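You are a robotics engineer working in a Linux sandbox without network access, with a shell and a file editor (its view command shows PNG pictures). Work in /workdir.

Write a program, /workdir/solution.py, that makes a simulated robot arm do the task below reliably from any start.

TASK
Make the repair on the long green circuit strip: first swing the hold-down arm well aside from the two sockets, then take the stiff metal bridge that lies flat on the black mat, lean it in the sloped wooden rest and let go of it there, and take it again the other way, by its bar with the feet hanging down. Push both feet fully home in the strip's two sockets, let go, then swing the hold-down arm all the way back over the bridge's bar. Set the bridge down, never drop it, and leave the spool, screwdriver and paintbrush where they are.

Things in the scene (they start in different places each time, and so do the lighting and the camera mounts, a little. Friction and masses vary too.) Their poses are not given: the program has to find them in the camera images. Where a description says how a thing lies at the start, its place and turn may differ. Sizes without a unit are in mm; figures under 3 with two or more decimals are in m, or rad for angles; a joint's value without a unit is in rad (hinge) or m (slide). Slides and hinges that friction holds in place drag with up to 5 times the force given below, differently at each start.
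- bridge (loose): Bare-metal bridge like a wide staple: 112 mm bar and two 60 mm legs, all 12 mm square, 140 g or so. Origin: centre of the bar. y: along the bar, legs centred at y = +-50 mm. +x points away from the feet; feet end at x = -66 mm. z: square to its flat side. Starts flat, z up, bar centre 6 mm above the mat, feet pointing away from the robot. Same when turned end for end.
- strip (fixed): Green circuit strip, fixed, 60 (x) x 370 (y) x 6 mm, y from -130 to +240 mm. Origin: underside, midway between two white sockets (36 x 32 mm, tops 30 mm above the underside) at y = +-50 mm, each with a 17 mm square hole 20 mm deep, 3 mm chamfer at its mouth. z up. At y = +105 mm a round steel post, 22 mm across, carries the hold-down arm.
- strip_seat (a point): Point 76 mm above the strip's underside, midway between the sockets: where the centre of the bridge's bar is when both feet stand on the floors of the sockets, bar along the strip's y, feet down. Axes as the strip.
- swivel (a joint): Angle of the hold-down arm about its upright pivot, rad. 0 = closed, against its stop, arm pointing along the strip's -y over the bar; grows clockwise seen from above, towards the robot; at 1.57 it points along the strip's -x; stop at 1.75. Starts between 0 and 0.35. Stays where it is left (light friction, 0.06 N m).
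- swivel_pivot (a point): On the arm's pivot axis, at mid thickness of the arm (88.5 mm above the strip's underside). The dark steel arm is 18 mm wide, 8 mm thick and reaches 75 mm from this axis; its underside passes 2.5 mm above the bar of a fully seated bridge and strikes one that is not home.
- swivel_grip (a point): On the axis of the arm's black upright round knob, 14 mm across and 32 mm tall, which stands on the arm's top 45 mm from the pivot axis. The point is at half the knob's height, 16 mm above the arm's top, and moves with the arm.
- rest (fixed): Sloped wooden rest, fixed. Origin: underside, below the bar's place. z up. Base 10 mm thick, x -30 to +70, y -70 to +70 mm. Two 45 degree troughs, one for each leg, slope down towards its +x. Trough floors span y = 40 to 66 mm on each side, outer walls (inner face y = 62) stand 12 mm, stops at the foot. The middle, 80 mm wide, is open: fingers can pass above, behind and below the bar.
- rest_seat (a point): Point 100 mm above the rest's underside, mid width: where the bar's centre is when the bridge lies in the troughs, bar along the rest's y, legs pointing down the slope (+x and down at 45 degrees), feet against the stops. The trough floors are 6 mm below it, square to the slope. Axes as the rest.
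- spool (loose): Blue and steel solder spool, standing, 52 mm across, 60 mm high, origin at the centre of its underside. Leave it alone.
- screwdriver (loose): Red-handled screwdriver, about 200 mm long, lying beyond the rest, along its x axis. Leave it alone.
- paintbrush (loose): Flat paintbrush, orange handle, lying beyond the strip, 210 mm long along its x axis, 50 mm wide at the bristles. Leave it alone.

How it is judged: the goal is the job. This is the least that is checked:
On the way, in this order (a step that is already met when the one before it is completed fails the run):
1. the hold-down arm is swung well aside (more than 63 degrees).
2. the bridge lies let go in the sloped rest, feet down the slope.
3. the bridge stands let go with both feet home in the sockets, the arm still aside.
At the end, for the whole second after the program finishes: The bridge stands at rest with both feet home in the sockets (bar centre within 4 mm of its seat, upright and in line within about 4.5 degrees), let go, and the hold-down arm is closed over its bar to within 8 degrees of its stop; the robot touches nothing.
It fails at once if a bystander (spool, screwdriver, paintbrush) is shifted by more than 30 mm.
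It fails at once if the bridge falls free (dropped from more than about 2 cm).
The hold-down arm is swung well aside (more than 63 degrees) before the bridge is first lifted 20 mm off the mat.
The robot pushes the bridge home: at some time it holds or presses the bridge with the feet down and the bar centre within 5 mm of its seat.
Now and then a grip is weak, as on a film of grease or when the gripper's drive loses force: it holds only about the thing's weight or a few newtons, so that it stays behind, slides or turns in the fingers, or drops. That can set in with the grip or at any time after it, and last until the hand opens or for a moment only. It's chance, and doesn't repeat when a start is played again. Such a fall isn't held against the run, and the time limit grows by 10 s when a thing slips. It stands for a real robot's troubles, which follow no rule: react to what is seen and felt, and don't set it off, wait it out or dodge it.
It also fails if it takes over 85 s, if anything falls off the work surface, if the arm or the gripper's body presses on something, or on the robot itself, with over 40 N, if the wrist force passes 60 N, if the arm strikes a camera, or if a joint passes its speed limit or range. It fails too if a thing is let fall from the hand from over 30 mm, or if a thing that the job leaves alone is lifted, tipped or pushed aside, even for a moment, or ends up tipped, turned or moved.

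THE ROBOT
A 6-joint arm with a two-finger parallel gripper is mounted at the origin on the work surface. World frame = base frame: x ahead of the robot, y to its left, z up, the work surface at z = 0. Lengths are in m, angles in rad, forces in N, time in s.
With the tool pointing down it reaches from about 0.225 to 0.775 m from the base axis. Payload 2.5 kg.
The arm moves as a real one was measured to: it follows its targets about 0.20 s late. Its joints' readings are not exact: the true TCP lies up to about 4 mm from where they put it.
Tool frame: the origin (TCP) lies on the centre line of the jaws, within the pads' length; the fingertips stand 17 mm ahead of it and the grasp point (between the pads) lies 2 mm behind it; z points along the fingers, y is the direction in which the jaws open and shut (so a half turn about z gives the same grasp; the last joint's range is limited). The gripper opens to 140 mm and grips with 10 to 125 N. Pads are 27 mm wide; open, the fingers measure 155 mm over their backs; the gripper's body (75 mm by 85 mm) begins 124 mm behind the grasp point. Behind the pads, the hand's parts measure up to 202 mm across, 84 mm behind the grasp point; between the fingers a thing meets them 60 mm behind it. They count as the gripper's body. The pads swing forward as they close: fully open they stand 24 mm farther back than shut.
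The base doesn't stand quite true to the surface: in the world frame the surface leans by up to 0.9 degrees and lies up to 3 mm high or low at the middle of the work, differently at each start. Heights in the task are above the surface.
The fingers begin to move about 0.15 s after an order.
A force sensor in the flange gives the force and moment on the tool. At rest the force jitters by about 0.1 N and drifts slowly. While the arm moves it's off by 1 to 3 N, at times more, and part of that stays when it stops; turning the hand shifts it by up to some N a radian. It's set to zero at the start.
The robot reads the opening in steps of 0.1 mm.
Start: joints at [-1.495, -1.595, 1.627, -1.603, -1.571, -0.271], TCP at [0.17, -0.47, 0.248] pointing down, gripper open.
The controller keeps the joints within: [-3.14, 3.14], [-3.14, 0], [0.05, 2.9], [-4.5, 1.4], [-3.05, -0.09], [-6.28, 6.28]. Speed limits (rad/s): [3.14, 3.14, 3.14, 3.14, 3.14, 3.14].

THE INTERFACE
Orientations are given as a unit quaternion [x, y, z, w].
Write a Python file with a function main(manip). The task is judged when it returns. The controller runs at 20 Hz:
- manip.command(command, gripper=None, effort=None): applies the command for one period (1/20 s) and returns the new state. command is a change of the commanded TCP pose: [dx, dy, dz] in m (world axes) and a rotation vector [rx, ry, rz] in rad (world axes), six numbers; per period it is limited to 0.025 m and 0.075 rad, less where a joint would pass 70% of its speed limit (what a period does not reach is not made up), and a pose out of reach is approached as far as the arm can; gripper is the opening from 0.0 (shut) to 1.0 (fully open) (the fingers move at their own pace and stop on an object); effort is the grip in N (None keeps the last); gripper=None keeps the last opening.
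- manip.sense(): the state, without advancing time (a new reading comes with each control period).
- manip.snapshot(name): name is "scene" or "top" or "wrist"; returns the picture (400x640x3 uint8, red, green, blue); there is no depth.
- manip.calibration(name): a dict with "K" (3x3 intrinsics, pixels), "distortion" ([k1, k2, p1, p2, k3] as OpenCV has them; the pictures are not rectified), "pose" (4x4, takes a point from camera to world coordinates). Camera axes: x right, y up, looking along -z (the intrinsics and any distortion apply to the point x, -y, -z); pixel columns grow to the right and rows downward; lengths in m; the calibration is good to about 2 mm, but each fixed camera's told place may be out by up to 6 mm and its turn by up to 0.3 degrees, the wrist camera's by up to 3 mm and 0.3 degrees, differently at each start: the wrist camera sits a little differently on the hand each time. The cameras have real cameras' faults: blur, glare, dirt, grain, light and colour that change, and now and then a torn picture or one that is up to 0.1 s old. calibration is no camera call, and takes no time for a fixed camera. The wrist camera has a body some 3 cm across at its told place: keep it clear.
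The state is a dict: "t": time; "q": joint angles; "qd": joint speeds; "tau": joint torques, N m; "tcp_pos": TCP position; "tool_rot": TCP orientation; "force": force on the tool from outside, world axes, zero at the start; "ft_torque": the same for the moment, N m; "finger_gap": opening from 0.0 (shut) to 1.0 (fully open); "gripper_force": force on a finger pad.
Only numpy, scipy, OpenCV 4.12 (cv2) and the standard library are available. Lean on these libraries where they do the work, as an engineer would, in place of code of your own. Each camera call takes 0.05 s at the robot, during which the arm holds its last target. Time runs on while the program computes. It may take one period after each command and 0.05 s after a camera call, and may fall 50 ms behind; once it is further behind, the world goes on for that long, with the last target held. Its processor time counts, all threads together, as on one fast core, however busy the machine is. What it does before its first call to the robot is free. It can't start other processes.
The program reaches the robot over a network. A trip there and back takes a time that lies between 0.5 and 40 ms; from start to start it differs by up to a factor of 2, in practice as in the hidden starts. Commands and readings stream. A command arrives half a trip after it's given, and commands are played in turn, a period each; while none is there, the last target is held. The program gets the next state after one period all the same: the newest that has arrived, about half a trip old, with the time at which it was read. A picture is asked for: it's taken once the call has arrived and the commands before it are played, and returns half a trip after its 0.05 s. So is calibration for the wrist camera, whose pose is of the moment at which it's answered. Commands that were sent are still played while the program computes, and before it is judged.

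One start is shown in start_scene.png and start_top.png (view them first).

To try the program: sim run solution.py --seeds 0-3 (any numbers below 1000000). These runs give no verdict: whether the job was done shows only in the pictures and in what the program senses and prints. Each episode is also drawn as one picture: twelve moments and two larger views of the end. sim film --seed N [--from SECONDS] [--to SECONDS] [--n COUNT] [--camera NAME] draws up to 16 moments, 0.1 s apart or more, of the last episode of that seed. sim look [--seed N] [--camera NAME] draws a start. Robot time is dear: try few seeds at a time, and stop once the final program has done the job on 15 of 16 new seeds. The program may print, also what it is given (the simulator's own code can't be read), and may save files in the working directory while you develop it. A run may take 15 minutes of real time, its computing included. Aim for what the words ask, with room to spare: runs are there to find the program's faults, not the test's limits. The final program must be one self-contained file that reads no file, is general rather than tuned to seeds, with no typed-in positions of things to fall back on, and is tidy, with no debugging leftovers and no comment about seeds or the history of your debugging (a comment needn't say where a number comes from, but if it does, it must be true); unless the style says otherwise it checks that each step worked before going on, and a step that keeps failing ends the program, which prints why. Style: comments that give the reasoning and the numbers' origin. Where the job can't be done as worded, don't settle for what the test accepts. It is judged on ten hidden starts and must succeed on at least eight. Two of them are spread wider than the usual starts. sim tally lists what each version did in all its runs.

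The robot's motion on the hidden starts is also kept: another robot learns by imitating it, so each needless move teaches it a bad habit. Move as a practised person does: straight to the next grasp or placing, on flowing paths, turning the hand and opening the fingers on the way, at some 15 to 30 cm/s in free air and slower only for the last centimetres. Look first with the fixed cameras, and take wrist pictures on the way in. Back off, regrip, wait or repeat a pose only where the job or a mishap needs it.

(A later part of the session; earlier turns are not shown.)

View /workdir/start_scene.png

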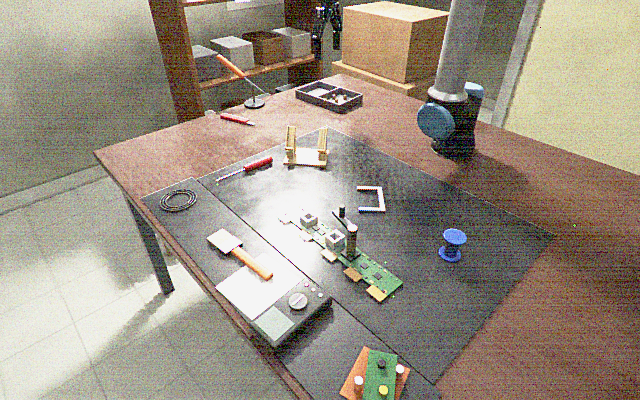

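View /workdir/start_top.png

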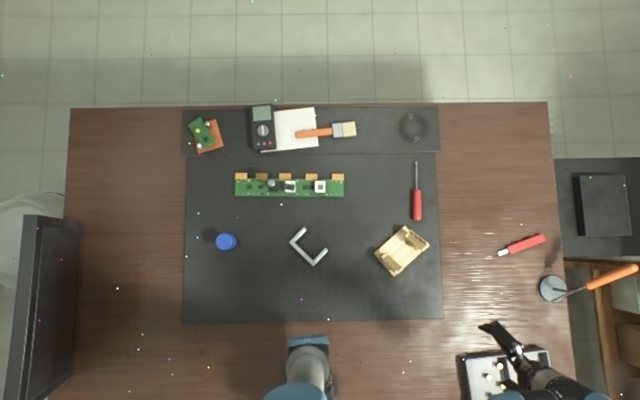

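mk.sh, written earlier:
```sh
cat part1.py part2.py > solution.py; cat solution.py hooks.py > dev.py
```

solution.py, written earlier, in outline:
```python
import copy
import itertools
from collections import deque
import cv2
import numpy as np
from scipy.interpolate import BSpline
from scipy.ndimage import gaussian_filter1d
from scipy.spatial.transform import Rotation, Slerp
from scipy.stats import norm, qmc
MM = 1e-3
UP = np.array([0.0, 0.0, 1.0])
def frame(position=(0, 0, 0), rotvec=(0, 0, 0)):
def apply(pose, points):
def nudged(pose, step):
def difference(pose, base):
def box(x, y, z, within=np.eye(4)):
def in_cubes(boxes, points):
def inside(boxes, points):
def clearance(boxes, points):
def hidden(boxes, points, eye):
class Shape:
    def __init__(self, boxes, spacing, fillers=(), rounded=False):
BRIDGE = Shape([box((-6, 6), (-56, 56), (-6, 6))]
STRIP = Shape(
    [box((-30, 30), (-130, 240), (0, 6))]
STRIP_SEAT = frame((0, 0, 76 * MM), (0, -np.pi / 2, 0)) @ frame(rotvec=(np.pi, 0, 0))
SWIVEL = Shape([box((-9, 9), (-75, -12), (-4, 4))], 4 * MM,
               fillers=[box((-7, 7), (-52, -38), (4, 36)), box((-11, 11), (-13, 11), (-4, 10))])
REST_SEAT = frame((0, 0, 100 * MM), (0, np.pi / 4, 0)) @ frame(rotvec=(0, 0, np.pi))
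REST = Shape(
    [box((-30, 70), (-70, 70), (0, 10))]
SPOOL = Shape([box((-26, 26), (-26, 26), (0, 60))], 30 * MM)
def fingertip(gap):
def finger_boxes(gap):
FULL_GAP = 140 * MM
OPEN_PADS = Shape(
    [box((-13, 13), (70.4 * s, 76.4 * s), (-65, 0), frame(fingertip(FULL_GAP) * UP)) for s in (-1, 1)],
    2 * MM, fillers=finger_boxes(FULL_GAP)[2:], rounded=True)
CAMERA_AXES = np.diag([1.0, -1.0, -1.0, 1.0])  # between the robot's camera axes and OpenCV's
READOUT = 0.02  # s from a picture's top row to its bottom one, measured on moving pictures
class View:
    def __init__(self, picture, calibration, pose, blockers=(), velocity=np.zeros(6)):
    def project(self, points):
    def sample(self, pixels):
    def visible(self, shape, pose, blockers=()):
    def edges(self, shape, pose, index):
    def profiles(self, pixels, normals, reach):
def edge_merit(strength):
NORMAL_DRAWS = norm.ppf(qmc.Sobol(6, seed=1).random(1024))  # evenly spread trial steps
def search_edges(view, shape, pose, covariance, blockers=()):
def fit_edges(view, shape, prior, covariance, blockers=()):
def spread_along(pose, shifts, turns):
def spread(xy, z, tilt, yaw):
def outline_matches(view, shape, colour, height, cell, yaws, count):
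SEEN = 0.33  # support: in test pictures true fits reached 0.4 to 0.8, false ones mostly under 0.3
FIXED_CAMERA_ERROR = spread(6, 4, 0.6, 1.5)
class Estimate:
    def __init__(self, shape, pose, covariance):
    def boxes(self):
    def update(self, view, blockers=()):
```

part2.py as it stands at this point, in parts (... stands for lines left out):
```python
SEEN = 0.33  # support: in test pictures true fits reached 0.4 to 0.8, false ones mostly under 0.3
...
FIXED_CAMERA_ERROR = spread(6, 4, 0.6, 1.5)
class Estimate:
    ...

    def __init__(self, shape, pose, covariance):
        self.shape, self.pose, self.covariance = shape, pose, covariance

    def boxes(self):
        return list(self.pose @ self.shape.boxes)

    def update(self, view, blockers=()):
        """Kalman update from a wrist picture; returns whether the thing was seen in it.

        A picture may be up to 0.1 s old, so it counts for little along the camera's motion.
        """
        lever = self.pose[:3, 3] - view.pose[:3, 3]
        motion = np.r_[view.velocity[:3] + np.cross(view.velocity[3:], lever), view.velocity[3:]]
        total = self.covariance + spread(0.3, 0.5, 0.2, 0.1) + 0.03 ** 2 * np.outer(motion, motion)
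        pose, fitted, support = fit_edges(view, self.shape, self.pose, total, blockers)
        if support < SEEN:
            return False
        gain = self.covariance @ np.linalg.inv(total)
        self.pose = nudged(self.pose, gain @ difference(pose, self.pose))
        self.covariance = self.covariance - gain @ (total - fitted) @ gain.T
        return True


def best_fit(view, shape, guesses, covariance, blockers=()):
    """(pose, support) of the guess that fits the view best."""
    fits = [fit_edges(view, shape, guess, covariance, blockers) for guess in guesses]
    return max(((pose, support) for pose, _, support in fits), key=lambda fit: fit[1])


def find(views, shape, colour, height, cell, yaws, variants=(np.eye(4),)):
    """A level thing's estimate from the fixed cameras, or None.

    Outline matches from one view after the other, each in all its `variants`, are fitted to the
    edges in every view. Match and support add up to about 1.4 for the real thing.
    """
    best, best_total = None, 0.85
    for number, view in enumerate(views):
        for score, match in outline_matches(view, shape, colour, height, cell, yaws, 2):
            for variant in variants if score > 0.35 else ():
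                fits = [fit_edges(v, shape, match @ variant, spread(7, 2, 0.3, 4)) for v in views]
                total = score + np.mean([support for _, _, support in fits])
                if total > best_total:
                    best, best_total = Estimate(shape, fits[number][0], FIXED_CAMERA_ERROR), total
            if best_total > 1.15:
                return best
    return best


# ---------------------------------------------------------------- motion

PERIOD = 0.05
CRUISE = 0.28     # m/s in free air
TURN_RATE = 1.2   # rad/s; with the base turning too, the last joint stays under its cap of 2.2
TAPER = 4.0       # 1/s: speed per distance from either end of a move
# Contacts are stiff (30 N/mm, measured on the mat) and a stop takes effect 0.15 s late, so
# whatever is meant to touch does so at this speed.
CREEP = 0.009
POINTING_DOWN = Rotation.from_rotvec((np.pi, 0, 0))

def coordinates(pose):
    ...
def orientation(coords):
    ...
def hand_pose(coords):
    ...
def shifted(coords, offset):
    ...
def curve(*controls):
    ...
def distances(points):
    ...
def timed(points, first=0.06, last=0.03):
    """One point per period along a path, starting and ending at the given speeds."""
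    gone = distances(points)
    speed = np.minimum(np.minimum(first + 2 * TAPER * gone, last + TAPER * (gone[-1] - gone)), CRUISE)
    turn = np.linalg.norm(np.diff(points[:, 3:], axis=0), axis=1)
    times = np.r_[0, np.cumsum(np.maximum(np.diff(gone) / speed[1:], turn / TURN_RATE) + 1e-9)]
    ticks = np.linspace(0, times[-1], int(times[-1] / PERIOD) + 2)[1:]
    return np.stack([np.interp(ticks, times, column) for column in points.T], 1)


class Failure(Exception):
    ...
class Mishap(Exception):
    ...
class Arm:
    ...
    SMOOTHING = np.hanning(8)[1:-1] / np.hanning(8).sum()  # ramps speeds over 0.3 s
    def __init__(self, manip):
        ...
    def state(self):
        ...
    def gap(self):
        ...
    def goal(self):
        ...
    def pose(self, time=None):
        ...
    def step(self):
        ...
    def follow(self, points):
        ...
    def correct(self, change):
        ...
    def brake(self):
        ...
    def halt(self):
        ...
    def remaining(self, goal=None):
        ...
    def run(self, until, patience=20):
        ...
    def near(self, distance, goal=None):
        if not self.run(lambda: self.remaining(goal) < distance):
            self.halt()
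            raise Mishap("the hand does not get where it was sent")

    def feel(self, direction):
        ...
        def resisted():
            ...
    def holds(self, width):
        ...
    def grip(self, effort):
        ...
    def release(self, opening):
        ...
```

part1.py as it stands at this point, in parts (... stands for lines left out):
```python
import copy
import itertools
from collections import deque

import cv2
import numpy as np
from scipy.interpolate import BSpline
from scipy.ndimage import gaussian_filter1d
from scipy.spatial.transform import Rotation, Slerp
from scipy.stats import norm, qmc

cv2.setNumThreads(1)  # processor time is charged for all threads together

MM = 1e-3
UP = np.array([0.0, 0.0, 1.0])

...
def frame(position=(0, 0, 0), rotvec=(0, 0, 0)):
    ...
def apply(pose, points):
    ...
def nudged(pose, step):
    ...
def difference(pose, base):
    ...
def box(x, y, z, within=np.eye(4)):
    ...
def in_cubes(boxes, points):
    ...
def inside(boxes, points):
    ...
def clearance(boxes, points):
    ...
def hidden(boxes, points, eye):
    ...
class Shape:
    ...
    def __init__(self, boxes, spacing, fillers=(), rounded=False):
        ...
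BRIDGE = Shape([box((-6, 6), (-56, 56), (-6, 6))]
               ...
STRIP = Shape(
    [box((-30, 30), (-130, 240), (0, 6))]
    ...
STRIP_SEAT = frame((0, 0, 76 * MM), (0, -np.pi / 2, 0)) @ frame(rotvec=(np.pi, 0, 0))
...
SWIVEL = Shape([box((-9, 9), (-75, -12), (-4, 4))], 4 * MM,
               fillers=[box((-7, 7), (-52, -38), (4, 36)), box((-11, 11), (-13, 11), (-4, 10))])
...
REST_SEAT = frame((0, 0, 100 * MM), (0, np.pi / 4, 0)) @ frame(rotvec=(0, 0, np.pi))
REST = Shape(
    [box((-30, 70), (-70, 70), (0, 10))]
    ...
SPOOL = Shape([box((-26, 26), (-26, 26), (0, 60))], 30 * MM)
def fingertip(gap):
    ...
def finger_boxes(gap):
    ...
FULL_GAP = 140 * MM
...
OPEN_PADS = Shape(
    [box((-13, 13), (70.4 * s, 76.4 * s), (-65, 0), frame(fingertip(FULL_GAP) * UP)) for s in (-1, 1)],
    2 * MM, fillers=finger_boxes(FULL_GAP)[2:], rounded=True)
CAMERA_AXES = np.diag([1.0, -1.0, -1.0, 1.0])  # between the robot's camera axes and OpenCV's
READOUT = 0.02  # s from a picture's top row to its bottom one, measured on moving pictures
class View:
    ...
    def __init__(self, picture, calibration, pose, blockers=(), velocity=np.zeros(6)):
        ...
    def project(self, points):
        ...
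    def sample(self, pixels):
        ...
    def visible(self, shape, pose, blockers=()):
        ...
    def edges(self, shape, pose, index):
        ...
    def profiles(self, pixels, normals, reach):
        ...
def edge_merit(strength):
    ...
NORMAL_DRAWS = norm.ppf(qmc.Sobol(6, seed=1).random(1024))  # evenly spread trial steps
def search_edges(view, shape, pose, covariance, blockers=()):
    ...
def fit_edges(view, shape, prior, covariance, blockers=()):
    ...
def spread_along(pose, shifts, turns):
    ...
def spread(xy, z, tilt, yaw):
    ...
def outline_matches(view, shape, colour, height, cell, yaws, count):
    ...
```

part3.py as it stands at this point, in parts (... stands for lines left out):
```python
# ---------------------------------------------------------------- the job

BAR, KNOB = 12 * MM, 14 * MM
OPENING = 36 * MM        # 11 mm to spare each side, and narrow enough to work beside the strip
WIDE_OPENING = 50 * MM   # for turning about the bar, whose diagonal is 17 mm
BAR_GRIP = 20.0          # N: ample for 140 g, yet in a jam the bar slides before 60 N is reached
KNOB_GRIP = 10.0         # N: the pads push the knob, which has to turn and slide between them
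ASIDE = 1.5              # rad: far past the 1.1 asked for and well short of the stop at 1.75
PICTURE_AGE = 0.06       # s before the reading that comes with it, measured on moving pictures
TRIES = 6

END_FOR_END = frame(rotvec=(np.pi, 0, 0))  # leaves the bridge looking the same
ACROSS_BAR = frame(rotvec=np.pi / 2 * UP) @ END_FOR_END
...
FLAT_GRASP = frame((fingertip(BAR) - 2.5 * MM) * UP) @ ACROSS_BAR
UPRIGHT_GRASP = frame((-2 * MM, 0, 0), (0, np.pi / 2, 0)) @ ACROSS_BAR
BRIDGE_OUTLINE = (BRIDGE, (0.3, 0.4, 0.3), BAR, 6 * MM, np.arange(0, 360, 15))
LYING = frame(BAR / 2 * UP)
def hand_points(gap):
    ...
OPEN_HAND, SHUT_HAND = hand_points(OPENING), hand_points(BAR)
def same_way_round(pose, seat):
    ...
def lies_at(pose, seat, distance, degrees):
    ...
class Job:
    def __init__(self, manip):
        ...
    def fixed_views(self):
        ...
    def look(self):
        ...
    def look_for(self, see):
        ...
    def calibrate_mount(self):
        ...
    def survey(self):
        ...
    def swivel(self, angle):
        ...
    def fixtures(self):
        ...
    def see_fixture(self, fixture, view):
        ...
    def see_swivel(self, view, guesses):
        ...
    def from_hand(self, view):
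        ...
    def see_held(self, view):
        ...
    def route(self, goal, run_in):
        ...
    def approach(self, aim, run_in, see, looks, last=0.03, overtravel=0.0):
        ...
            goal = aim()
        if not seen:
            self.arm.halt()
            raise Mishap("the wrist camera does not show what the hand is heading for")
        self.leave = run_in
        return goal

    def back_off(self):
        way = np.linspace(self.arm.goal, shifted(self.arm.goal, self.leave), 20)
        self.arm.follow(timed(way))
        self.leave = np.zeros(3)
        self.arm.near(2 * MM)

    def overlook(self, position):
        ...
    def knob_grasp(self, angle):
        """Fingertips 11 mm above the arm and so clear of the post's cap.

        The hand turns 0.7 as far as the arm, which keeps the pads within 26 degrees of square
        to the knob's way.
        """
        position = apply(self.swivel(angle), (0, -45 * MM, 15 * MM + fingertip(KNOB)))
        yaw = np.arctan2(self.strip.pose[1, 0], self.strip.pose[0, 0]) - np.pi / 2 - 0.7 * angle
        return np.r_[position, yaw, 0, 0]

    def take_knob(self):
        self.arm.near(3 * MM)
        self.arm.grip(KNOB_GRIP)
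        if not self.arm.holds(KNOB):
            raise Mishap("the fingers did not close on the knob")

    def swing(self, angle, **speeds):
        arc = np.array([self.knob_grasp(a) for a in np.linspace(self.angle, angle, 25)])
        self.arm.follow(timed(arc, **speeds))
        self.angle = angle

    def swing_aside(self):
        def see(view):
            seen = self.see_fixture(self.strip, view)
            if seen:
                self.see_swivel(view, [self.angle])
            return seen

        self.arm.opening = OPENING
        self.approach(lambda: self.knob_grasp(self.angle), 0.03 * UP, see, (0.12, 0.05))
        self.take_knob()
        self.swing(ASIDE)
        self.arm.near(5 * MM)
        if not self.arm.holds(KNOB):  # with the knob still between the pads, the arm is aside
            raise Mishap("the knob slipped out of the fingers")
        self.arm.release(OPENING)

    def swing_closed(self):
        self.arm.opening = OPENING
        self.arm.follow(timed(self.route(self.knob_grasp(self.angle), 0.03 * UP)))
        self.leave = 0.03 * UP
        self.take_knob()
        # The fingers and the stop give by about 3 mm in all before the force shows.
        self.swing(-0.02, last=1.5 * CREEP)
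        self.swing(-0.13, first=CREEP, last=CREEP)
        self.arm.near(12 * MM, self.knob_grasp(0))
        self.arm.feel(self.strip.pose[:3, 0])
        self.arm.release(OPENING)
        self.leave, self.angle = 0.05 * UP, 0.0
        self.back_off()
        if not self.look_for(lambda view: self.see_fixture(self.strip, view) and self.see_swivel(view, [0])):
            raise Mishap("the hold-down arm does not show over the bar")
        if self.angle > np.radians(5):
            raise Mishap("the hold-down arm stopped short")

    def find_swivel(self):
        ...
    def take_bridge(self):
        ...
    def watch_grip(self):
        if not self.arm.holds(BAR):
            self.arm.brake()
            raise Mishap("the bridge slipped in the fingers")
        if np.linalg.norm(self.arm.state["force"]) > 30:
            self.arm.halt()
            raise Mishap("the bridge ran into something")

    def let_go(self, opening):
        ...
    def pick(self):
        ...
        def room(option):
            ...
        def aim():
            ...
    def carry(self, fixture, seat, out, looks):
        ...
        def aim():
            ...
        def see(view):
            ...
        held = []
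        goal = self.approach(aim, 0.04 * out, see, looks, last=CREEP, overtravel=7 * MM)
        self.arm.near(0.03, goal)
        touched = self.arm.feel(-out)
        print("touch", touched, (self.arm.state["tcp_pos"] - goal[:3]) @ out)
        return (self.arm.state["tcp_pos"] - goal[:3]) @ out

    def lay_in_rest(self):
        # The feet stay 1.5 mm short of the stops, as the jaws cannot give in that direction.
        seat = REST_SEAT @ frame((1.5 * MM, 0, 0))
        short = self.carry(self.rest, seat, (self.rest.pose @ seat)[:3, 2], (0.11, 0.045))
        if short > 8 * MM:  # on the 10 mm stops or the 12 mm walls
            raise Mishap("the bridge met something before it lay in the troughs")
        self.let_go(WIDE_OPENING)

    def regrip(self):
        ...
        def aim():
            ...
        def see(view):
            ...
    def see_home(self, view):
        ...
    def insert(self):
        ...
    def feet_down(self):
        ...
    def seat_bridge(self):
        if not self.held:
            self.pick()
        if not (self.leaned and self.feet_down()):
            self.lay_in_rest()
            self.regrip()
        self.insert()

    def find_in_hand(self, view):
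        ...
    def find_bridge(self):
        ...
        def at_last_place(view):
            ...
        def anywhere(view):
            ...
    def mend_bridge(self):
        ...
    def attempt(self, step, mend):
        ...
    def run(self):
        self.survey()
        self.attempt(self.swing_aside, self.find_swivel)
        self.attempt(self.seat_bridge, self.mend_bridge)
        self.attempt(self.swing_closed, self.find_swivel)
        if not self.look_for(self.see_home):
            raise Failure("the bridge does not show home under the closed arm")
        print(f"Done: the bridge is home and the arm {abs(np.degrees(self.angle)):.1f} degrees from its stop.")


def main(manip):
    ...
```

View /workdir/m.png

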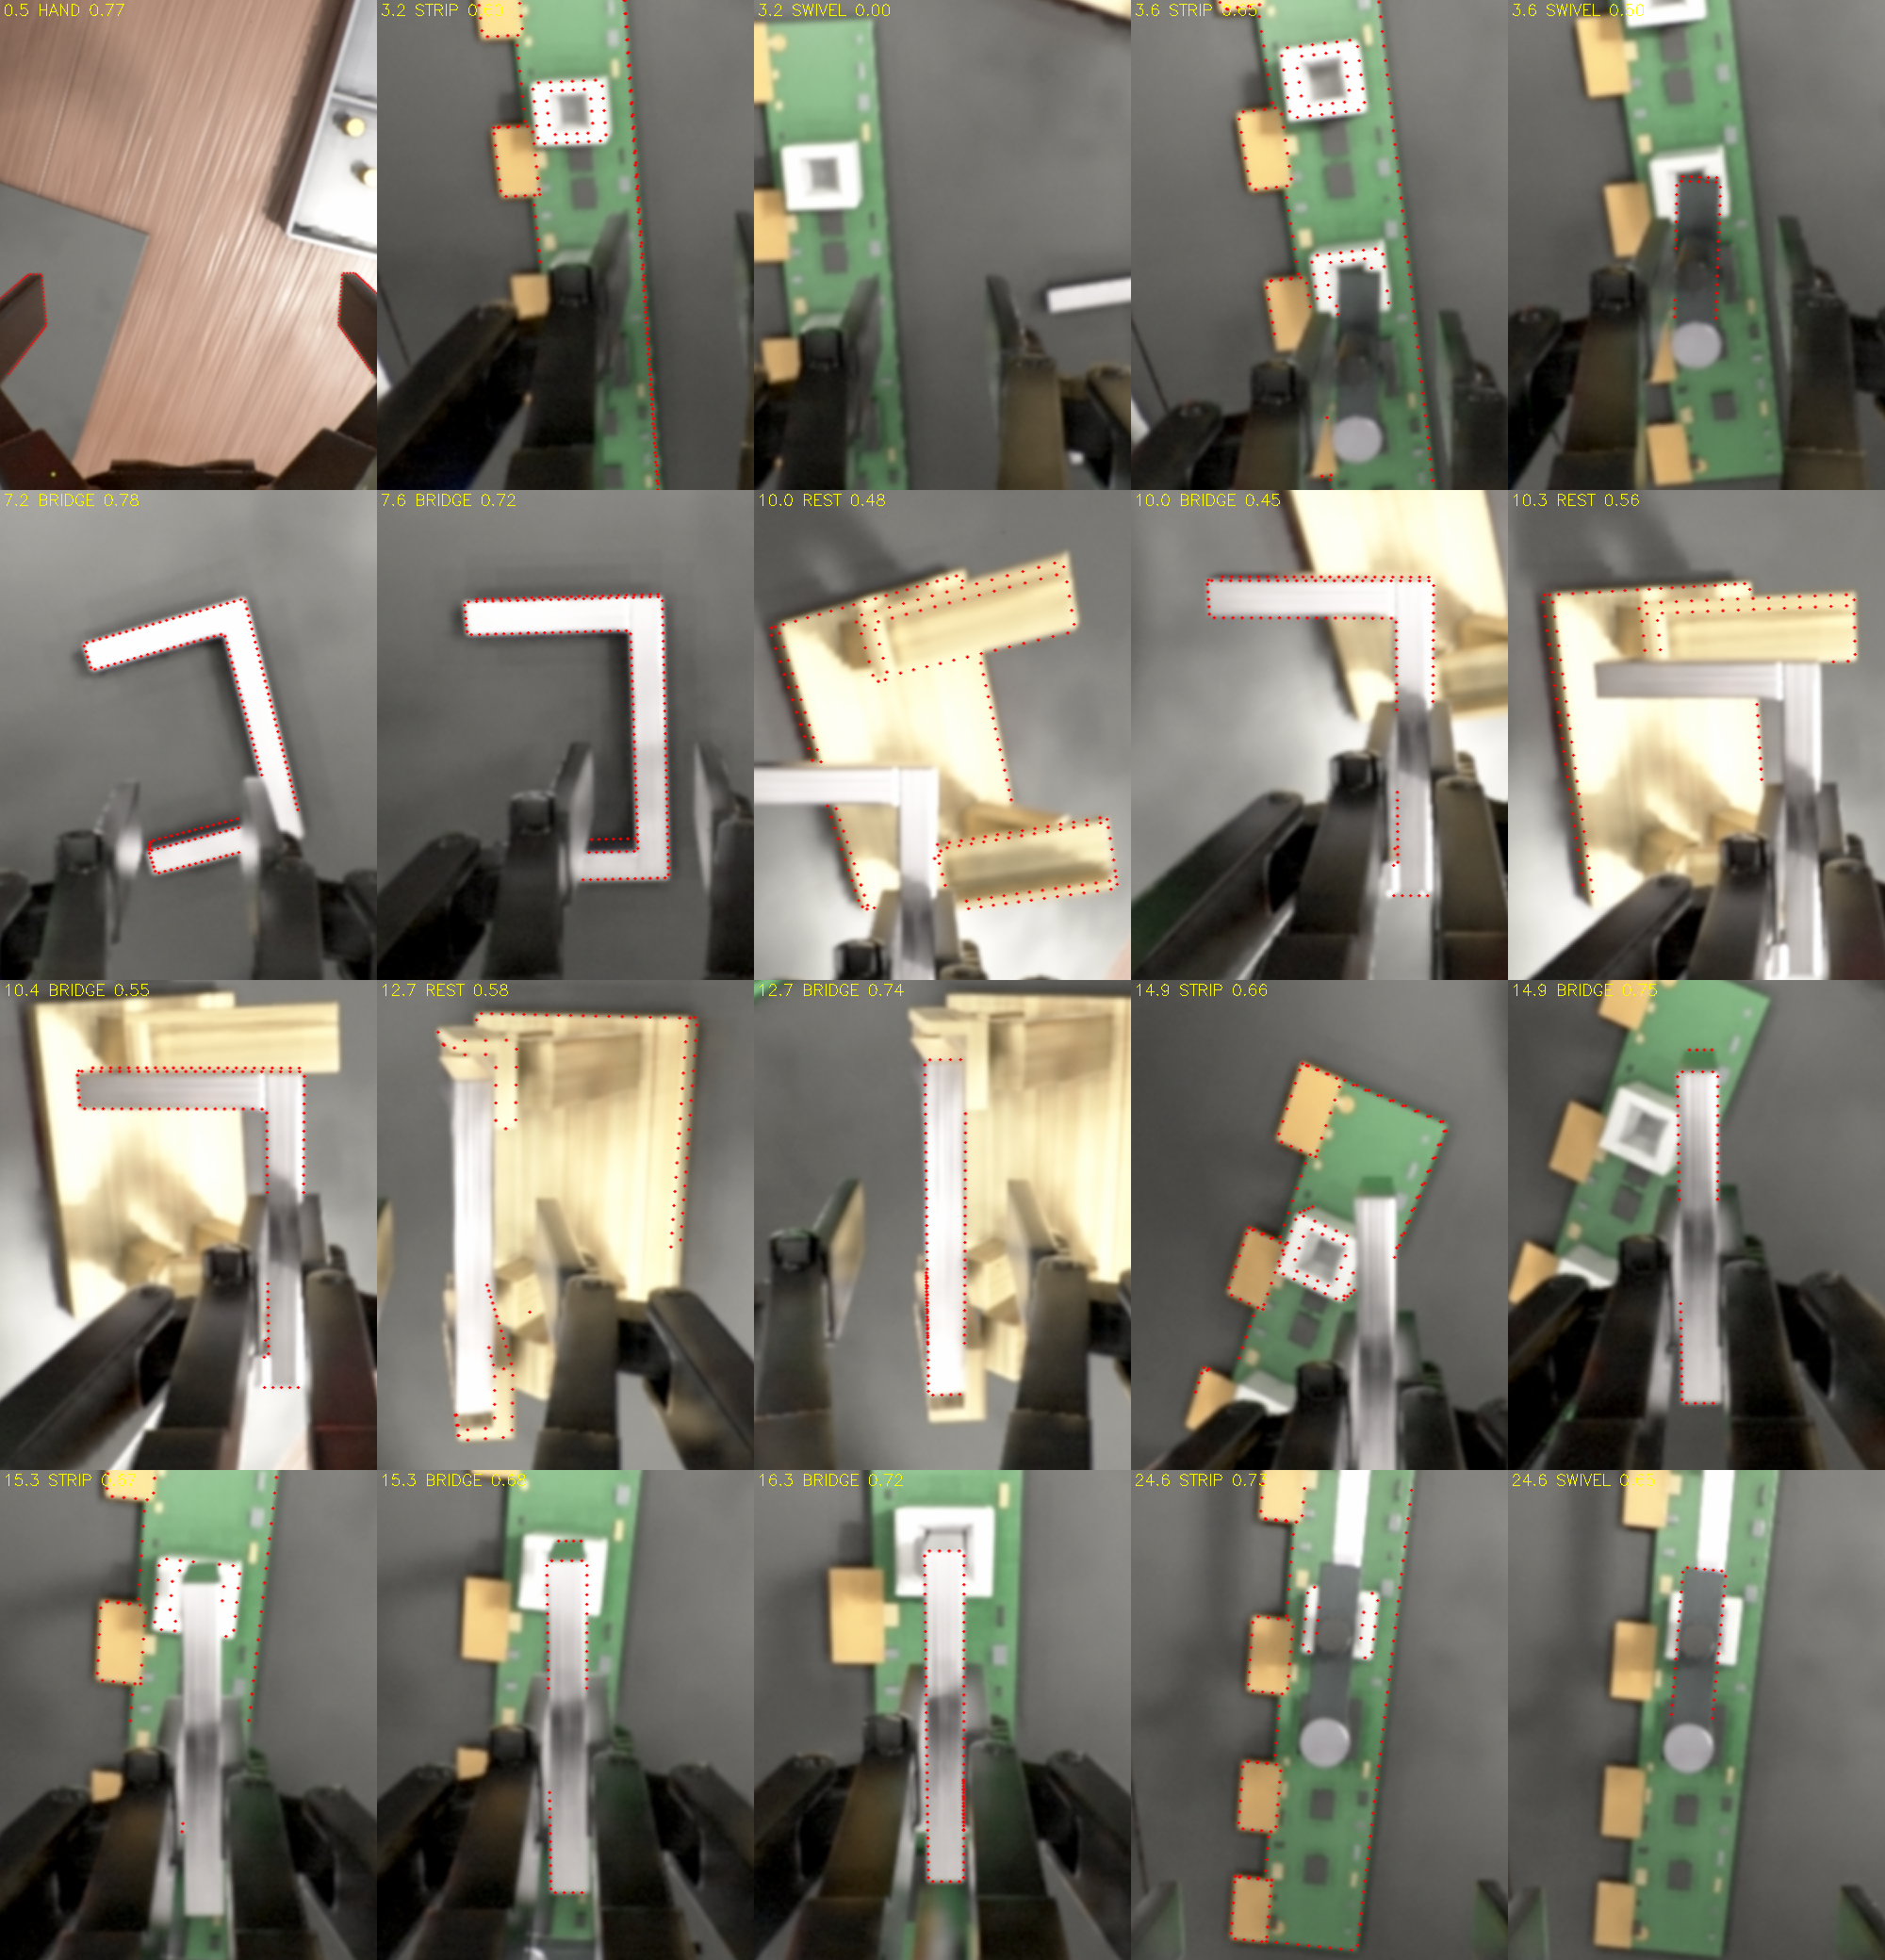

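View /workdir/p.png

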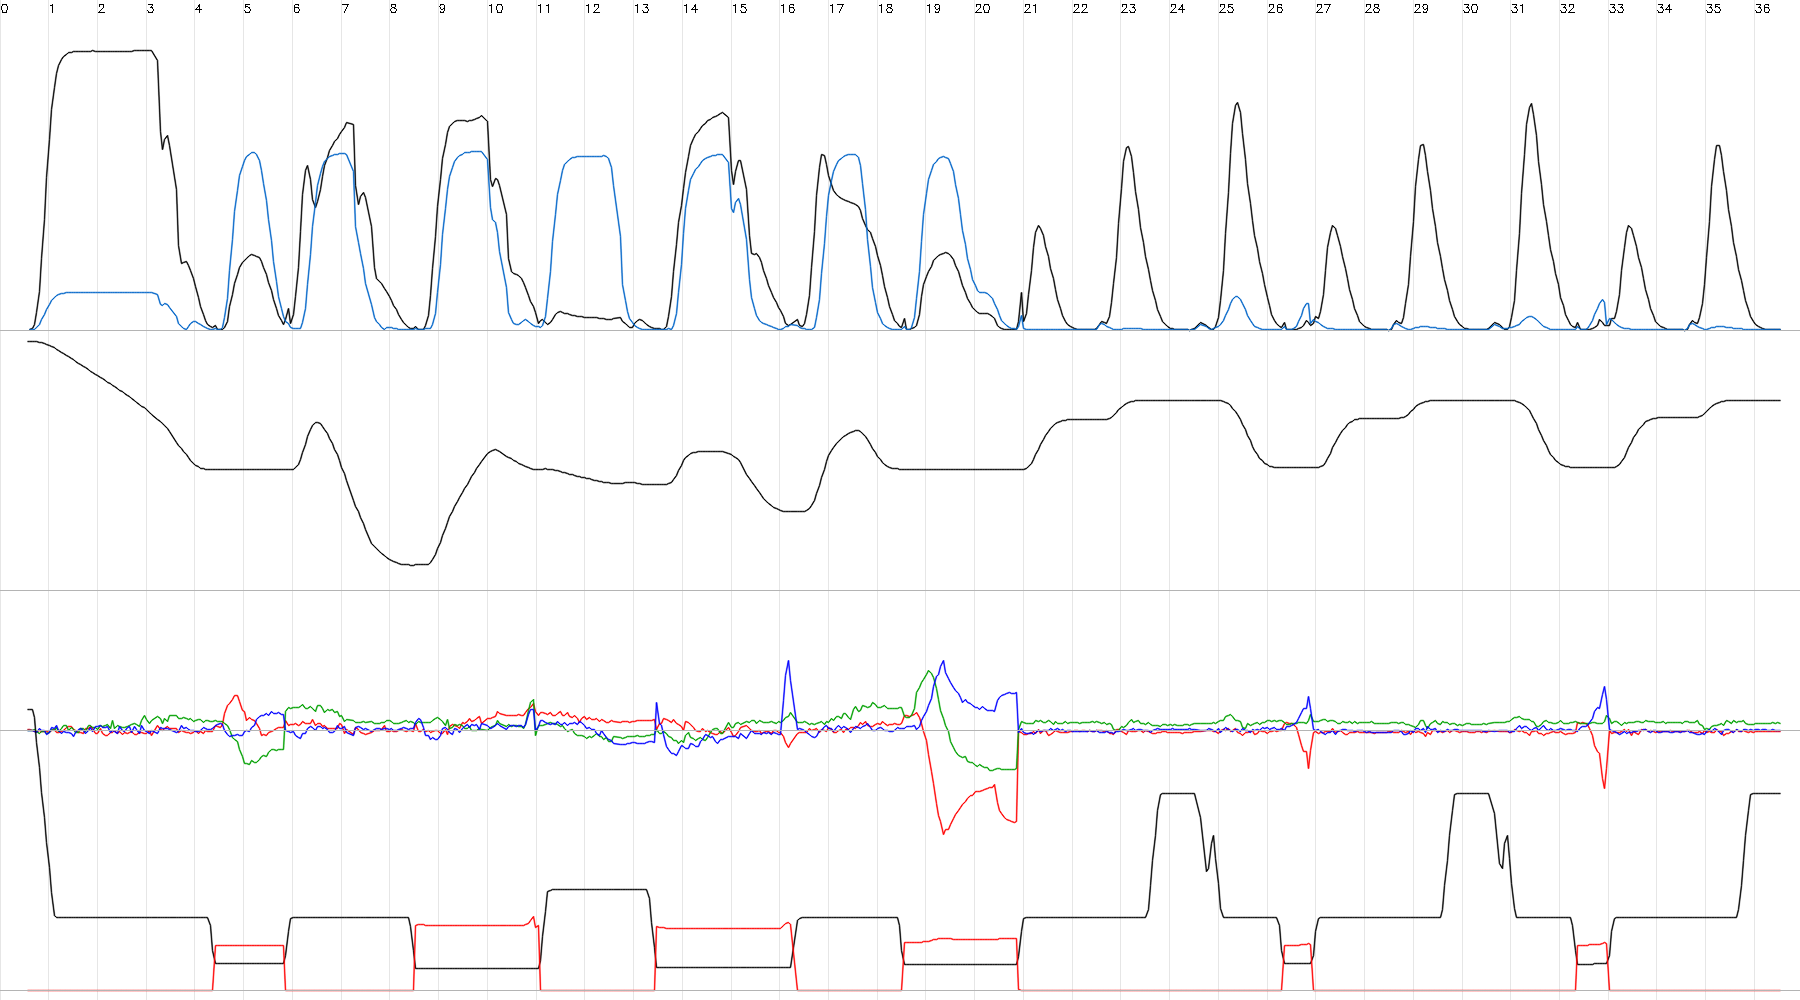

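```bash
cd /workdir; python3 - <<'E'
s=open('part2.py').read()
a=s.index("    def update(self, view");b=s.index("def best_fit")
s=s[:a]+'''    def update(self, view, blockers=()):
        """Kalman update from a wrist picture; returns whether the thing was seen in it.

        Now and then a picture is up to 0.1 s old, which displaces the thing along the camera's
        motion. So the update is made for a fresh and for a stale picture, and the two are
        merged by how well each agrees with what was known.
        """
        lever = self.pose[:3, 3] - view.pose[:3, 3]
        motion = np.r_[view.velocity[:3] + np.cross(view.velocity[3:], lever), view.velocity[3:]]
        known = self.covariance + spread(0.3, 0.5, 0.2, 0.1)  # plus what varies from view to view
        loose = known + 0.03 ** 2 * np.outer(motion, motion)
        pose, fitted, support = fit_edges(view, self.shape, self.pose, loose, blockers)
        if support < SEEN:
            return False
        information = np.linalg.inv(fitted) - np.linalg.inv(loose)  # of the picture alone
        evidence = np.linalg.solve(fitted, difference(pose, self.pose))
        steps, covariances, odds = [], [], []
        for chance, age, age_spread in ((0.85, 0.0, 0.008), (0.15, 0.06, 0.03)):
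            expected, prior = age * motion, known + age_spread ** 2 * np.outer(motion, motion)
            weight = np.linalg.inv(prior)
            posterior = np.linalg.inv(information + weight)
            pull = evidence + weight @ expected
            gain = self.covariance @ weight
            steps.append(gain @ (posterior @ pull - expected))
            covariances.append(self.covariance - gain @ (prior - posterior) @ gain.T)
            odds.append(np.log(chance) + (pull @ posterior @ pull - expected @ weight @ expected
                                          + np.linalg.slogdet(posterior @ weight)[1]) / 2)
        shares, doubt = softmax(odds), steps[0] - steps[1]
        self.pose = nudged(self.pose, shares @ steps)
        self.covariance = np.tensordot(shares, covariances, 1) + shares.prod() * np.outer(doubt, doubt)
        return True


'''+s[b:]
s=s.replace("TURN_RATE = 1.2   # rad/s; with the base turning too, the last joint stays under its cap of 2.2","TURN_RATE = 1.2   # rad/s of the hand; a command is limited to 1.5\nJOINT_RATE = 1.6  # rad/s; beyond 2.2 the controller drops part of a command\nWRIST = 0.33      # m from the TCP back to the wrist's bend, from the start pose's joint angles")
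s=s.replace('''    times = np.r_[0, np.cumsum(np.maximum(np.diff(gone) / speed[1:], turn / TURN_RATE) + 1e-9)]
''','''    # The last joint is the fastest: it turns the hand and also undoes the base's turn.
    pointing = orientation(points).apply(UP)
    wrist = points[:, :3] - WRIST * pointing
    twist = np.abs(np.diff(points[:, 3] - np.arctan2(wrist[:, 1], wrist[:, 0]))) / -pointing[1:, 2]
    spans = np.max([np.diff(gone) / speed[1:], turn / TURN_RATE, twist / JOINT_RATE], axis=0)
    times = np.r_[0, np.cumsum(spans + 1e-9)]
''')
s=s.replace("WRIST = 0.33      # m from the TCP back to the wrist's bend, from the start pose's joint angles","WRIST = 0.33      # m from the TCP back to the wrist's bend (the arm has a UR5e's kinematics)")
s=s.replace('''        if not self.run(lambda: self.remaining(goal) < distance):
            self.halt()
            raise Mishap("the hand does not get where it was sent")
''','''        """Go on until the hand is within a distance of the goal."""
        for _ in range(2):
            if self.run(lambda: self.remaining(goal) < distance):
                return
            if np.linalg.norm(self.state["force"]) > 15:
                break
            # Nothing is in the way, so a limit cut a command short: send the missing bit again.
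            wanted, self.sent = self.goal, coordinates(self.pose())
            self.halt()
            self.follow(timed(np.linspace(self.sent, wanted, 10)))
        self.halt()
        raise Mishap("the hand does not get where it was sent")
''')
open('part2.py','w').write(s)
s=open('part1.py').read()
s=s.replace("from scipy.stats","from scipy.special import softmax\nfrom scipy.stats")
open('part1.py','w').write(s)
s=open('part3.py').read()
a=s.index('        """Fingertips 11 mm');b=s.index("        position = apply(self.swivel(angle)")
s=s[:a]+'''        """The pads square to the knob's way, their tips 11 mm above the arm and so above the post."""\n'''+s[b:]
s=s.replace("0.7 * angle","angle").replace("N: the pads push the knob, which has to turn and slide between them","N: the least there is; the pads push the knob and need no friction")
s=s.replace('''        self.swing(-0.13, first=CREEP, last=CREEP)
        self.arm.near(12 * MM, self.knob_grasp(0))
''','''        self.swing(-0.13, first=CREEP, last=CREEP)
        self.arm.near(6 * MM, self.knob_grasp(0))
''')
s=s.replace('''            raise Mishap("the fingers did not close on the knob")
''','''            raise Mishap("the fingers did not close on the knob")
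        self.arm.watch = self.watch_force
''')
s=s.replace('''        if np.linalg.norm(self.arm.state["force"]) > 30:
            self.arm.halt()
            raise Mishap("the bridge ran into something")
''','''        self.watch_force()
''')
s=s.replace('''    def back_off(self):''','''    def watch_force(self):
        if np.linalg.norm(self.arm.state["force"]) > 35:  # the limit is 60 N
            self.arm.halt()
            raise Mishap("something is in the way")

    def back_off(self):''')
s=s.replace('''        # The feet stay 1.5 mm short of the stops, as the jaws cannot give in that direction.
        seat = REST_SEAT @ frame((1.5 * MM, 0, 0))
        short = self.carry(self.rest, seat, (self.rest.pose @ seat)[:3, 2], (0.11, 0.045))
''','''        # The bridge comes down a little along the slope and lands 2.5 mm short of the stops, so
        # that its feet clear their tops. Once let go it slides the rest of the way.
        seat = REST_SEAT @ frame((2.5 * MM, 0, 0))
        out = (self.rest.pose @ seat)[:3, :3] @ (np.sin(0.35), 0, np.cos(0.35))
        short = self.carry(self.rest, seat, out, (0.12, 0.055))
''')
open('part3.py','w').write(s)
E
sh mk.sh
cat > off.py <<'E'
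# offline: ideal arm with lag + IK, no vision; checks joint speeds, ranges, clearance over wide layouts
import sys
from solution import *
import solution as S
from multiprocessing import Pool
np.set_printoptions(precision=2,suppress=True,linewidth=200)
d_=[.1625,0,0,.1333,.0997,.0996+.2268];a_=[0,-.425,-.3922,0,0,0];al=[np.pi/2,0,0,np.pi/2,-np.pi/2,0]
def fk(q):
    T=frame(rotvec=(0,0,np.pi));O=[];Z=[]
    for i in range(6):
        O.append(T[:3,3]);Z.append(T[:3,2])
        c,s,ca,sa=np.cos(q[i]),np.sin(q[i]),np.cos(al[i]),np.sin(al[i])
        T=T@np.array([[c,-s*ca,s*sa,a_[i]*c],[s,c*ca,-c*sa,a_[i]*s],[0,sa,ca,d_[i]],[0,0,0,1]])
    O,Z=np.array(O),np.array(Z)
    return T@frame(rotvec=(0,0,-np.pi/2)),np.vstack([np.cross(Z,T[:3,3]-O).T,Z.T])
q0=np.array([-1.4953,-1.5945,1.6272,-1.6035,-1.5708,-.2713])
class M:
    def __init__(s):
        s.q=q0.copy();s.cmd=fk(q0)[0];s.qa=q0.copy();s.hist=[q0.copy()]*3;s.t=0;s.g=1;s.Q=[];s.job=None;s.cl={};s.stage='';s.err=0
    def sense(s):
        T=fk(s.qa)[0];return dict(t=s.t,tcp_pos=T[:3,3],tool_rot=Rotation.from_matrix(T[:3,:3]).as_quat(),force=np.zeros(3),finger_gap=s.g,gripper_force=30*(s.g<.1))
    def calibration(s,n): return dict(pose=np.eye(4))
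    def command(s,c,gripper,effort):
        s.cmd=nudged(s.cmd,c)
        for _ in range(3):
            T,J=fk(s.q);e=difference(s.cmd,T);s.q=s.q+np.linalg.solve(J.T@J+1e-6*np.eye(6),J.T@e)
        s.err=max(s.err,np.abs(e).max())
        s.Q.append(s.q);s.hist.append(s.q);s.qa=s.qa+.39*(s.hist[-3]-s.qa);s.t+=.05;s.g=max(gripper,.0125/.14)
        j=s.job;T=fk(s.qa)[0]
        if j.held: pts=apply(T,np.vstack([SHUT_HAND,apply(j.held.pose,BRIDGE.points)]))
        else: pts=apply(T,OPEN_HAND if s.g<.3 else hand_points(.05))
        v=np.linalg.norm(T[:3,3]-getattr(s,'pp',T[:3,3]))/.05;s.pp=T[:3,3]
        if v>.1 or s.stage in('pick','regrip'):
            s.cl[s.stage]=min(s.cl.get(s.stage,1),clearance(j.fixtures() if s.stage!='regrip' else np.array(j.rest.boxes()),pts).min()) if (s.stage!='pick' or j.arm.remaining()<.06 or v>.1) else s.cl.get(s.stage,1)
        return s.sense()
def one(seed):
    r=np.random.default_rng(seed);U=r.uniform
    while 1:
        st=frame((U(.57,.75),U(-.13,.22),0),UP*np.radians(U(-20,20)));x,y=U(.35,.66),U(-.40,-.11)
        re=frame((x,y,0),UP*(np.arctan2(y,x)+np.radians(U(60,140))));br=frame((U(.37,.61),U(-.15,.22),.006),UP*np.radians(U(115,245)))
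        sb=st@STRIP.boxes;p=apply(br,BRIDGE.points)
        if clearance(sb,p).min()>.03 and apply(np.linalg.inv(st),p)[:,0].max()<0+1*(apply(np.linalg.inv(st),p)[:,1].max()<-.13) and clearance(re@REST.boxes,p).min()>.04 and clearance(sb,apply(re,REST.points)).min()>.03 and np.hypot(x,y)<.74 and np.hypot(*st[:2,3])<.76 and np.linalg.norm(st[:3,3]+.06*st[:3,1])<.77: break
    m=M();j=Job(m);m.job=j
    j.strip,j.rest,j.bridge=(Estimate(a,b,np.eye(6)) for a,b in((STRIP,st),(REST,re),(BRIDGE,br)));j.spool=frame((.4,.4,0))
    j.look=lambda:None;j.see_fixture=j.see_swivel=lambda *a:True;j.see_held=j.see_home=lambda v:True;Estimate.update=lambda *a:True
    try:
        for n in('swing_aside','pick','lay_in_rest','regrip','insert','swing_closed'): m.stage=n;getattr(j,n)()
    except Exception as e: return seed,repr(e),m.stage,coordinates(re)[:3]
    Q=np.array(m.Q);return seed,np.abs(np.diff(Q,axis=0)).max(0)/.05,Q.min(0),Q.max(0),np.array([m.cl.get(k,1)*1e3 for k in('swing_aside','pick','lay_in_rest','regrip','insert','swing_closed')]),m.t,m.err,apply(np.linalg.inv(st),br[:3,3]),np.r_[re[:2,3],np.degrees(np.arctan2(re[1,0],re[0,0]))]
S.print=lambda *a:0
print(coordinates(fk(q0)[0]))
with Pool(4) as p: R=p.map(one,range(160))
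for r in R:
    if len(r)==4 or r[1].max()>2.05 or r[4].min()<4: print(*r[:2],*r[4:],*r[2:4] if len(r)==4 else '')
R=[r for r in R if len(r)>4]
print('speed',np.max([r[1] for r in R],0),'min',np.min([r[2] for r in R],0),'max',np.max([r[3] for r in R],0),'clear',np.percentile([r[4] for r in R],[0,5,50],axis=0),'t',np.mean([r[5] for r in R]))
E
time OPENBLAS_NUM_THREADS=1 python3 off.py
```

```text
[ 0.17 -0.47  0.25 -1.22 -0.   -0.  ]
1 [0.74 0.79 1.19 1.76 1.19 1.61] [ 9.98  4.56 17.96 26.32  3.38  4.37] 23.5000000000002 2.9977727764928748e-06 [-0.06 -0.27  0.01] [ 0.42 -0.21 97.16]
8 [0.7  0.79 1.   1.89 1.14 1.7 ] [ 9.55 10.91 15.38 26.19  3.92  4.37] 22.550000000000185 4.788492731875815e-06 [-0.18 -0.04  0.01] [ 0.41 -0.34 84.94]
30 [0.7  1.3  2.15 1.79 0.89 1.59] [10.51  6.07 15.79 25.83  4.59  4.37] 23.900000000000205 3.573981922133651e-06 [-0.11 -0.32  0.01] [  0.54  -0.37 102.38]
39 [0.68 0.76 0.88 1.61 1.18 1.6 ] [10.22  8.06 15.39 26.29  3.19  4.37] 23.200000000000195 3.2792656784064406e-06 [-0.21 -0.18  0.01] [ 0.44 -0.23 95.76]
40 [0.8  0.86 1.17 1.83 1.12 1.78] [ 8.23  7.57 18.47 26.1   2.62  4.38] 22.700000000000188 4.7711702681418055e-06 [-0.25 -0.07  0.01] [  0.37  -0.2  105.33]
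41 [0.59 1.04 1.62 1.75 0.88 1.6 ] [ 8.22 10.93 16.39 25.82  2.61  4.39] 23.100000000000193 1.133403189287896e-06 [-0.18  0.34  0.01] [  0.52  -0.37 102.55]
45 [0.66 1.01 1.55 1.73 0.9  1.6 ] [ 8.48 10.96 16.6  25.83  3.26  4.38] 23.200000000000195 1.8611166783419809e-06 [-0.19  0.11  0.01] [  0.57  -0.25 113.9 ]
46 [0.72 0.88 1.39 1.36 1.17 1.62] [ 9.04 10.95 16.13 25.98  3.31  4.37] 21.700000000000173 1.9374581644463935e-06 [-0.25  0.2   0.01] [ 0.54 -0.13 53.41]
50 [0.7  1.27 2.14 1.74 1.18 1.53] [ 9.22  7.25 16.53 26.44  5.51  4.37] 23.250000000000195 4.454289264377298e-06 [-0.33 -0.1   0.01] [ 0.65 -0.33 84.81]
52 [0.69 0.85 0.96 1.86 0.97 1.84] [ 9.92  9.5  15.26 25.89  3.13  4.37] 23.100000000000193 5.034982584101248e-06 [-0.18 -0.04  0.01] [ 0.4  -0.32 97.76]
62 [0.69 0.83 1.05 1.94 1.05 1.84] [ 8.74 10.96 15.84 25.97  2.65  4.38] 23.250000000000195 5.08969874900482e-06 [-0.17  0.08  0.01] [  0.44  -0.2  109.72]
64 [0.68 1.68 2.93 1.98 0.86 1.67] [ 8.82 10.99 16.27 25.82  4.24  4.38] 23.000000000000192 7.47985799312012e-05 [-0.2   0.15  0.01] [  0.61  -0.29 113.39]
67 [0.77 0.75 1.01 1.13 1.18 1.6 ] [ 8.85 10.14 15.47 25.72  4.    4.38] 21.650000000000173 1.6978371927751212e-06 [-0.2   0.07  0.01] [ 0.44 -0.23 67.37]
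68 [0.7  0.73 0.93 1.62 1.2  1.61] [ 9.13  7.61 16.13 26.48  3.65  4.37] 22.85000000000019 2.3510395229802607e-06 [-0.27 -0.09  0.01] [  0.54  -0.12 103.29]
72 [0.88 0.89 1.29 1.24 1.22 1.67] [ 7.77 10.98 16.29 25.85  2.4   4.4 ] 21.650000000000173 2.0386425383362435e-06 [-0.28  0.19  0.01] [ 0.39 -0.18 79.73]
81 [0.75 1.86 3.3  2.   0.94 1.64] [10.78  4.52 16.44 25.87  5.23  4.36] 23.800000000000203 0.0004091226345880328 [-0.09 -0.26  0.01] [  0.58  -0.37 101.66]
84 [0.72 1.25 2.1  1.76 1.14 1.65] [ 8.84  4.93 16.48 26.22  5.24  4.37] 23.5000000000002 4.4484012413636975e-06 [-0.21 -0.2   0.01] [ 0.62 -0.33 90.65]
86 [0.62 0.86 1.01 1.89 0.95 1.71] [ 9.5  10.96 11.77 25.87  2.41  4.37] 23.300000000000196 2.7100980847574575e-06 [-0.15  0.23  0.01] [  0.46  -0.29 104.35]
87 [0.84 0.83 1.29 1.77 1.23 1.74] [ 8.47  5.22 14.43 26.44  3.63  4.37] 23.800000000000203 3.5877606562166145e-06 [-0.23 -0.16  0.01] [ 0.35 -0.24 90.29]
89 Mishap('the hand does not get where it was sent') regrip [ 0.63 -0.33  0.  ]
91 [0.74 0.83 0.93 1.84 1.09 1.88] [ 8.93  9.03 14.89 26.07  2.85  4.37] 23.000000000000192 3.6799359243706565e-06 [-0.18  0.03  0.01] [  0.44  -0.16 112.66]
92 [0.64 0.88 1.26 1.76 1.06 1.6 ] [ 9.    8.63 15.87 25.99  3.77  4.38] 22.25000000000018 3.0146066536219113e-06 [-0.29 -0.08  0.01] [ 0.45 -0.39 87.97]
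100 [0.99 0.9  1.35 1.12 1.25 1.64] [ 9.64 10.99 11.97 25.74  2.22  4.37] 23.250000000000195 2.4271075075357003e-06 [-0.17  0.08  0.01] [ 0.36 -0.12 89.78]
101 [0.63 0.92 1.35 1.74 0.97 1.6 ] [ 8.15 10.2  16.19 25.87  3.24  4.39] 22.700000000000188 2.8632175258612228e-06 [-0.16  0.02  0.01] [  0.53  -0.31 103.28]
103 [0.71 1.37 2.33 1.79 0.86 1.58] [10.31  4.56 20.05 25.85  4.31  4.36] 23.900000000000205 7.288035708485907e-06 [-0.15 -0.23  0.01] [  0.61  -0.25 116.27]
105 [0.73 0.68 0.88 1.5  1.22 1.61] [ 8.88  9.08 16.79 26.26  3.65  4.38] 22.15000000000018 3.6107301286900884e-06 [-0.14  0.1   0.01] [ 0.46 -0.2  85.03]
110 [0.7  0.89 1.28 1.67 1.04 1.71] [ 8.47 10.5  16.49 25.98  3.97  4.38] 23.350000000000197 2.3863477720278958e-06 [-0.34  0.11  0.01] [ 0.51 -0.33 96.95]
111 [0.65 1.6  2.7  2.02 1.11 1.61] [ 9.36 10.83 16.53 26.12  5.7   4.37] 22.20000000000018 1.8819780784884443e-05 [-0.17 -0.07  0.01] [ 0.62 -0.35 92.06]
120 [0.61 0.62 0.95 1.24 1.2  1.59] [ 9.08 10.71 17.02 26.28  3.01  4.38] 22.550000000000185 9.530172465582729e-07 [-0.24  0.06  0.01] [ 0.55 -0.23 82.2 ]
121 [0.63 0.76 1.01 1.82 1.14 1.7 ] [ 8.2   9.88 15.62 26.2   2.82  4.39] 22.15000000000018 2.363798973771492e-06 [-0.2   0.06  0.01] [  0.53  -0.23 100.18]
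122 [0.59 0.98 1.52 1.82 1.06 1.67] [ 8.14 10.91 16.72 25.97  3.26  4.39] 22.000000000000178 2.939027837965894e-06 [-0.24  0.08  0.01] [ 0.55 -0.36 94.19]
124 [0.68 0.94 1.39 1.67 0.94 1.67] [ 8.19  9.75 15.84 25.86  3.17  4.38] 23.050000000000193 1.8359793281164146e-06 [-0.31  0.02  0.01] [  0.58  -0.21 115.28]
130 [0.75 0.64 1.01 1.08 1.19 1.57] [ 9.24 10.69 16.   25.81  2.95  4.38] 21.950000000000177 1.1577145662982334e-06 [-0.3   0.1   0.01] [ 0.48 -0.18 75.64]
139 [1.   0.98 1.47 1.08 1.16 1.65] [ 9.45 10.58 16.72 25.68  2.56  4.37] 22.500000000000185 2.257836099175517e-06 [-0.31  0.12  0.01] [ 0.39 -0.11 57.6 ]
142 [0.77 0.76 1.02 1.85 1.22 1.81] [ 8.55 10.99 16.16 26.48  3.65  4.38] 22.650000000000187 4.101712449160411e-06 [-0.19  0.14  0.01] [ 0.42 -0.22 91.77]
148 [0.66 1.04 1.61 1.81 0.93 1.65] [ 8.61 10.8  19.05 25.85  3.71  4.38] 22.80000000000019 2.0181304048528525e-06 [-0.13 -0.11  0.01] [  0.56  -0.29 108.23]
153 [0.63 1.45 2.52 1.93 0.9  1.55] [ 9.99  9.8  16.32 25.82  3.12  4.36] 24.050000000000207 2.6119595607720925e-05 [-0.27 -0.07  0.01] [  0.62  -0.29 110.83]
158 [0.66 0.9  1.12 1.81 0.89 1.75] [ 8.93 10.76 15.29 25.86  1.96  4.37] 23.900000000000205 2.28220088527782e-06 [-0.29  0.09  0.01] [  0.53  -0.18 119.81]
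speed [1.16 1.86 3.3  2.02 1.25 2.02] min [-1.53 -1.94  0.09 -3.08 -2.36 -1.36] max [ 0.3  -0.34  2.63 -0.58 -0.79  3.63] clear [[ 7.72  4.28  7.71 25.47  1.96  4.36]
 [ 8.09  4.94 12.41 25.68  2.8   4.36]
 [ 9.08 10.43 16.13 25.95  4.92  4.37]] t 22.82389937106937

real	0m44.140s
user	2m44.980s
sys	0m0.274s
```

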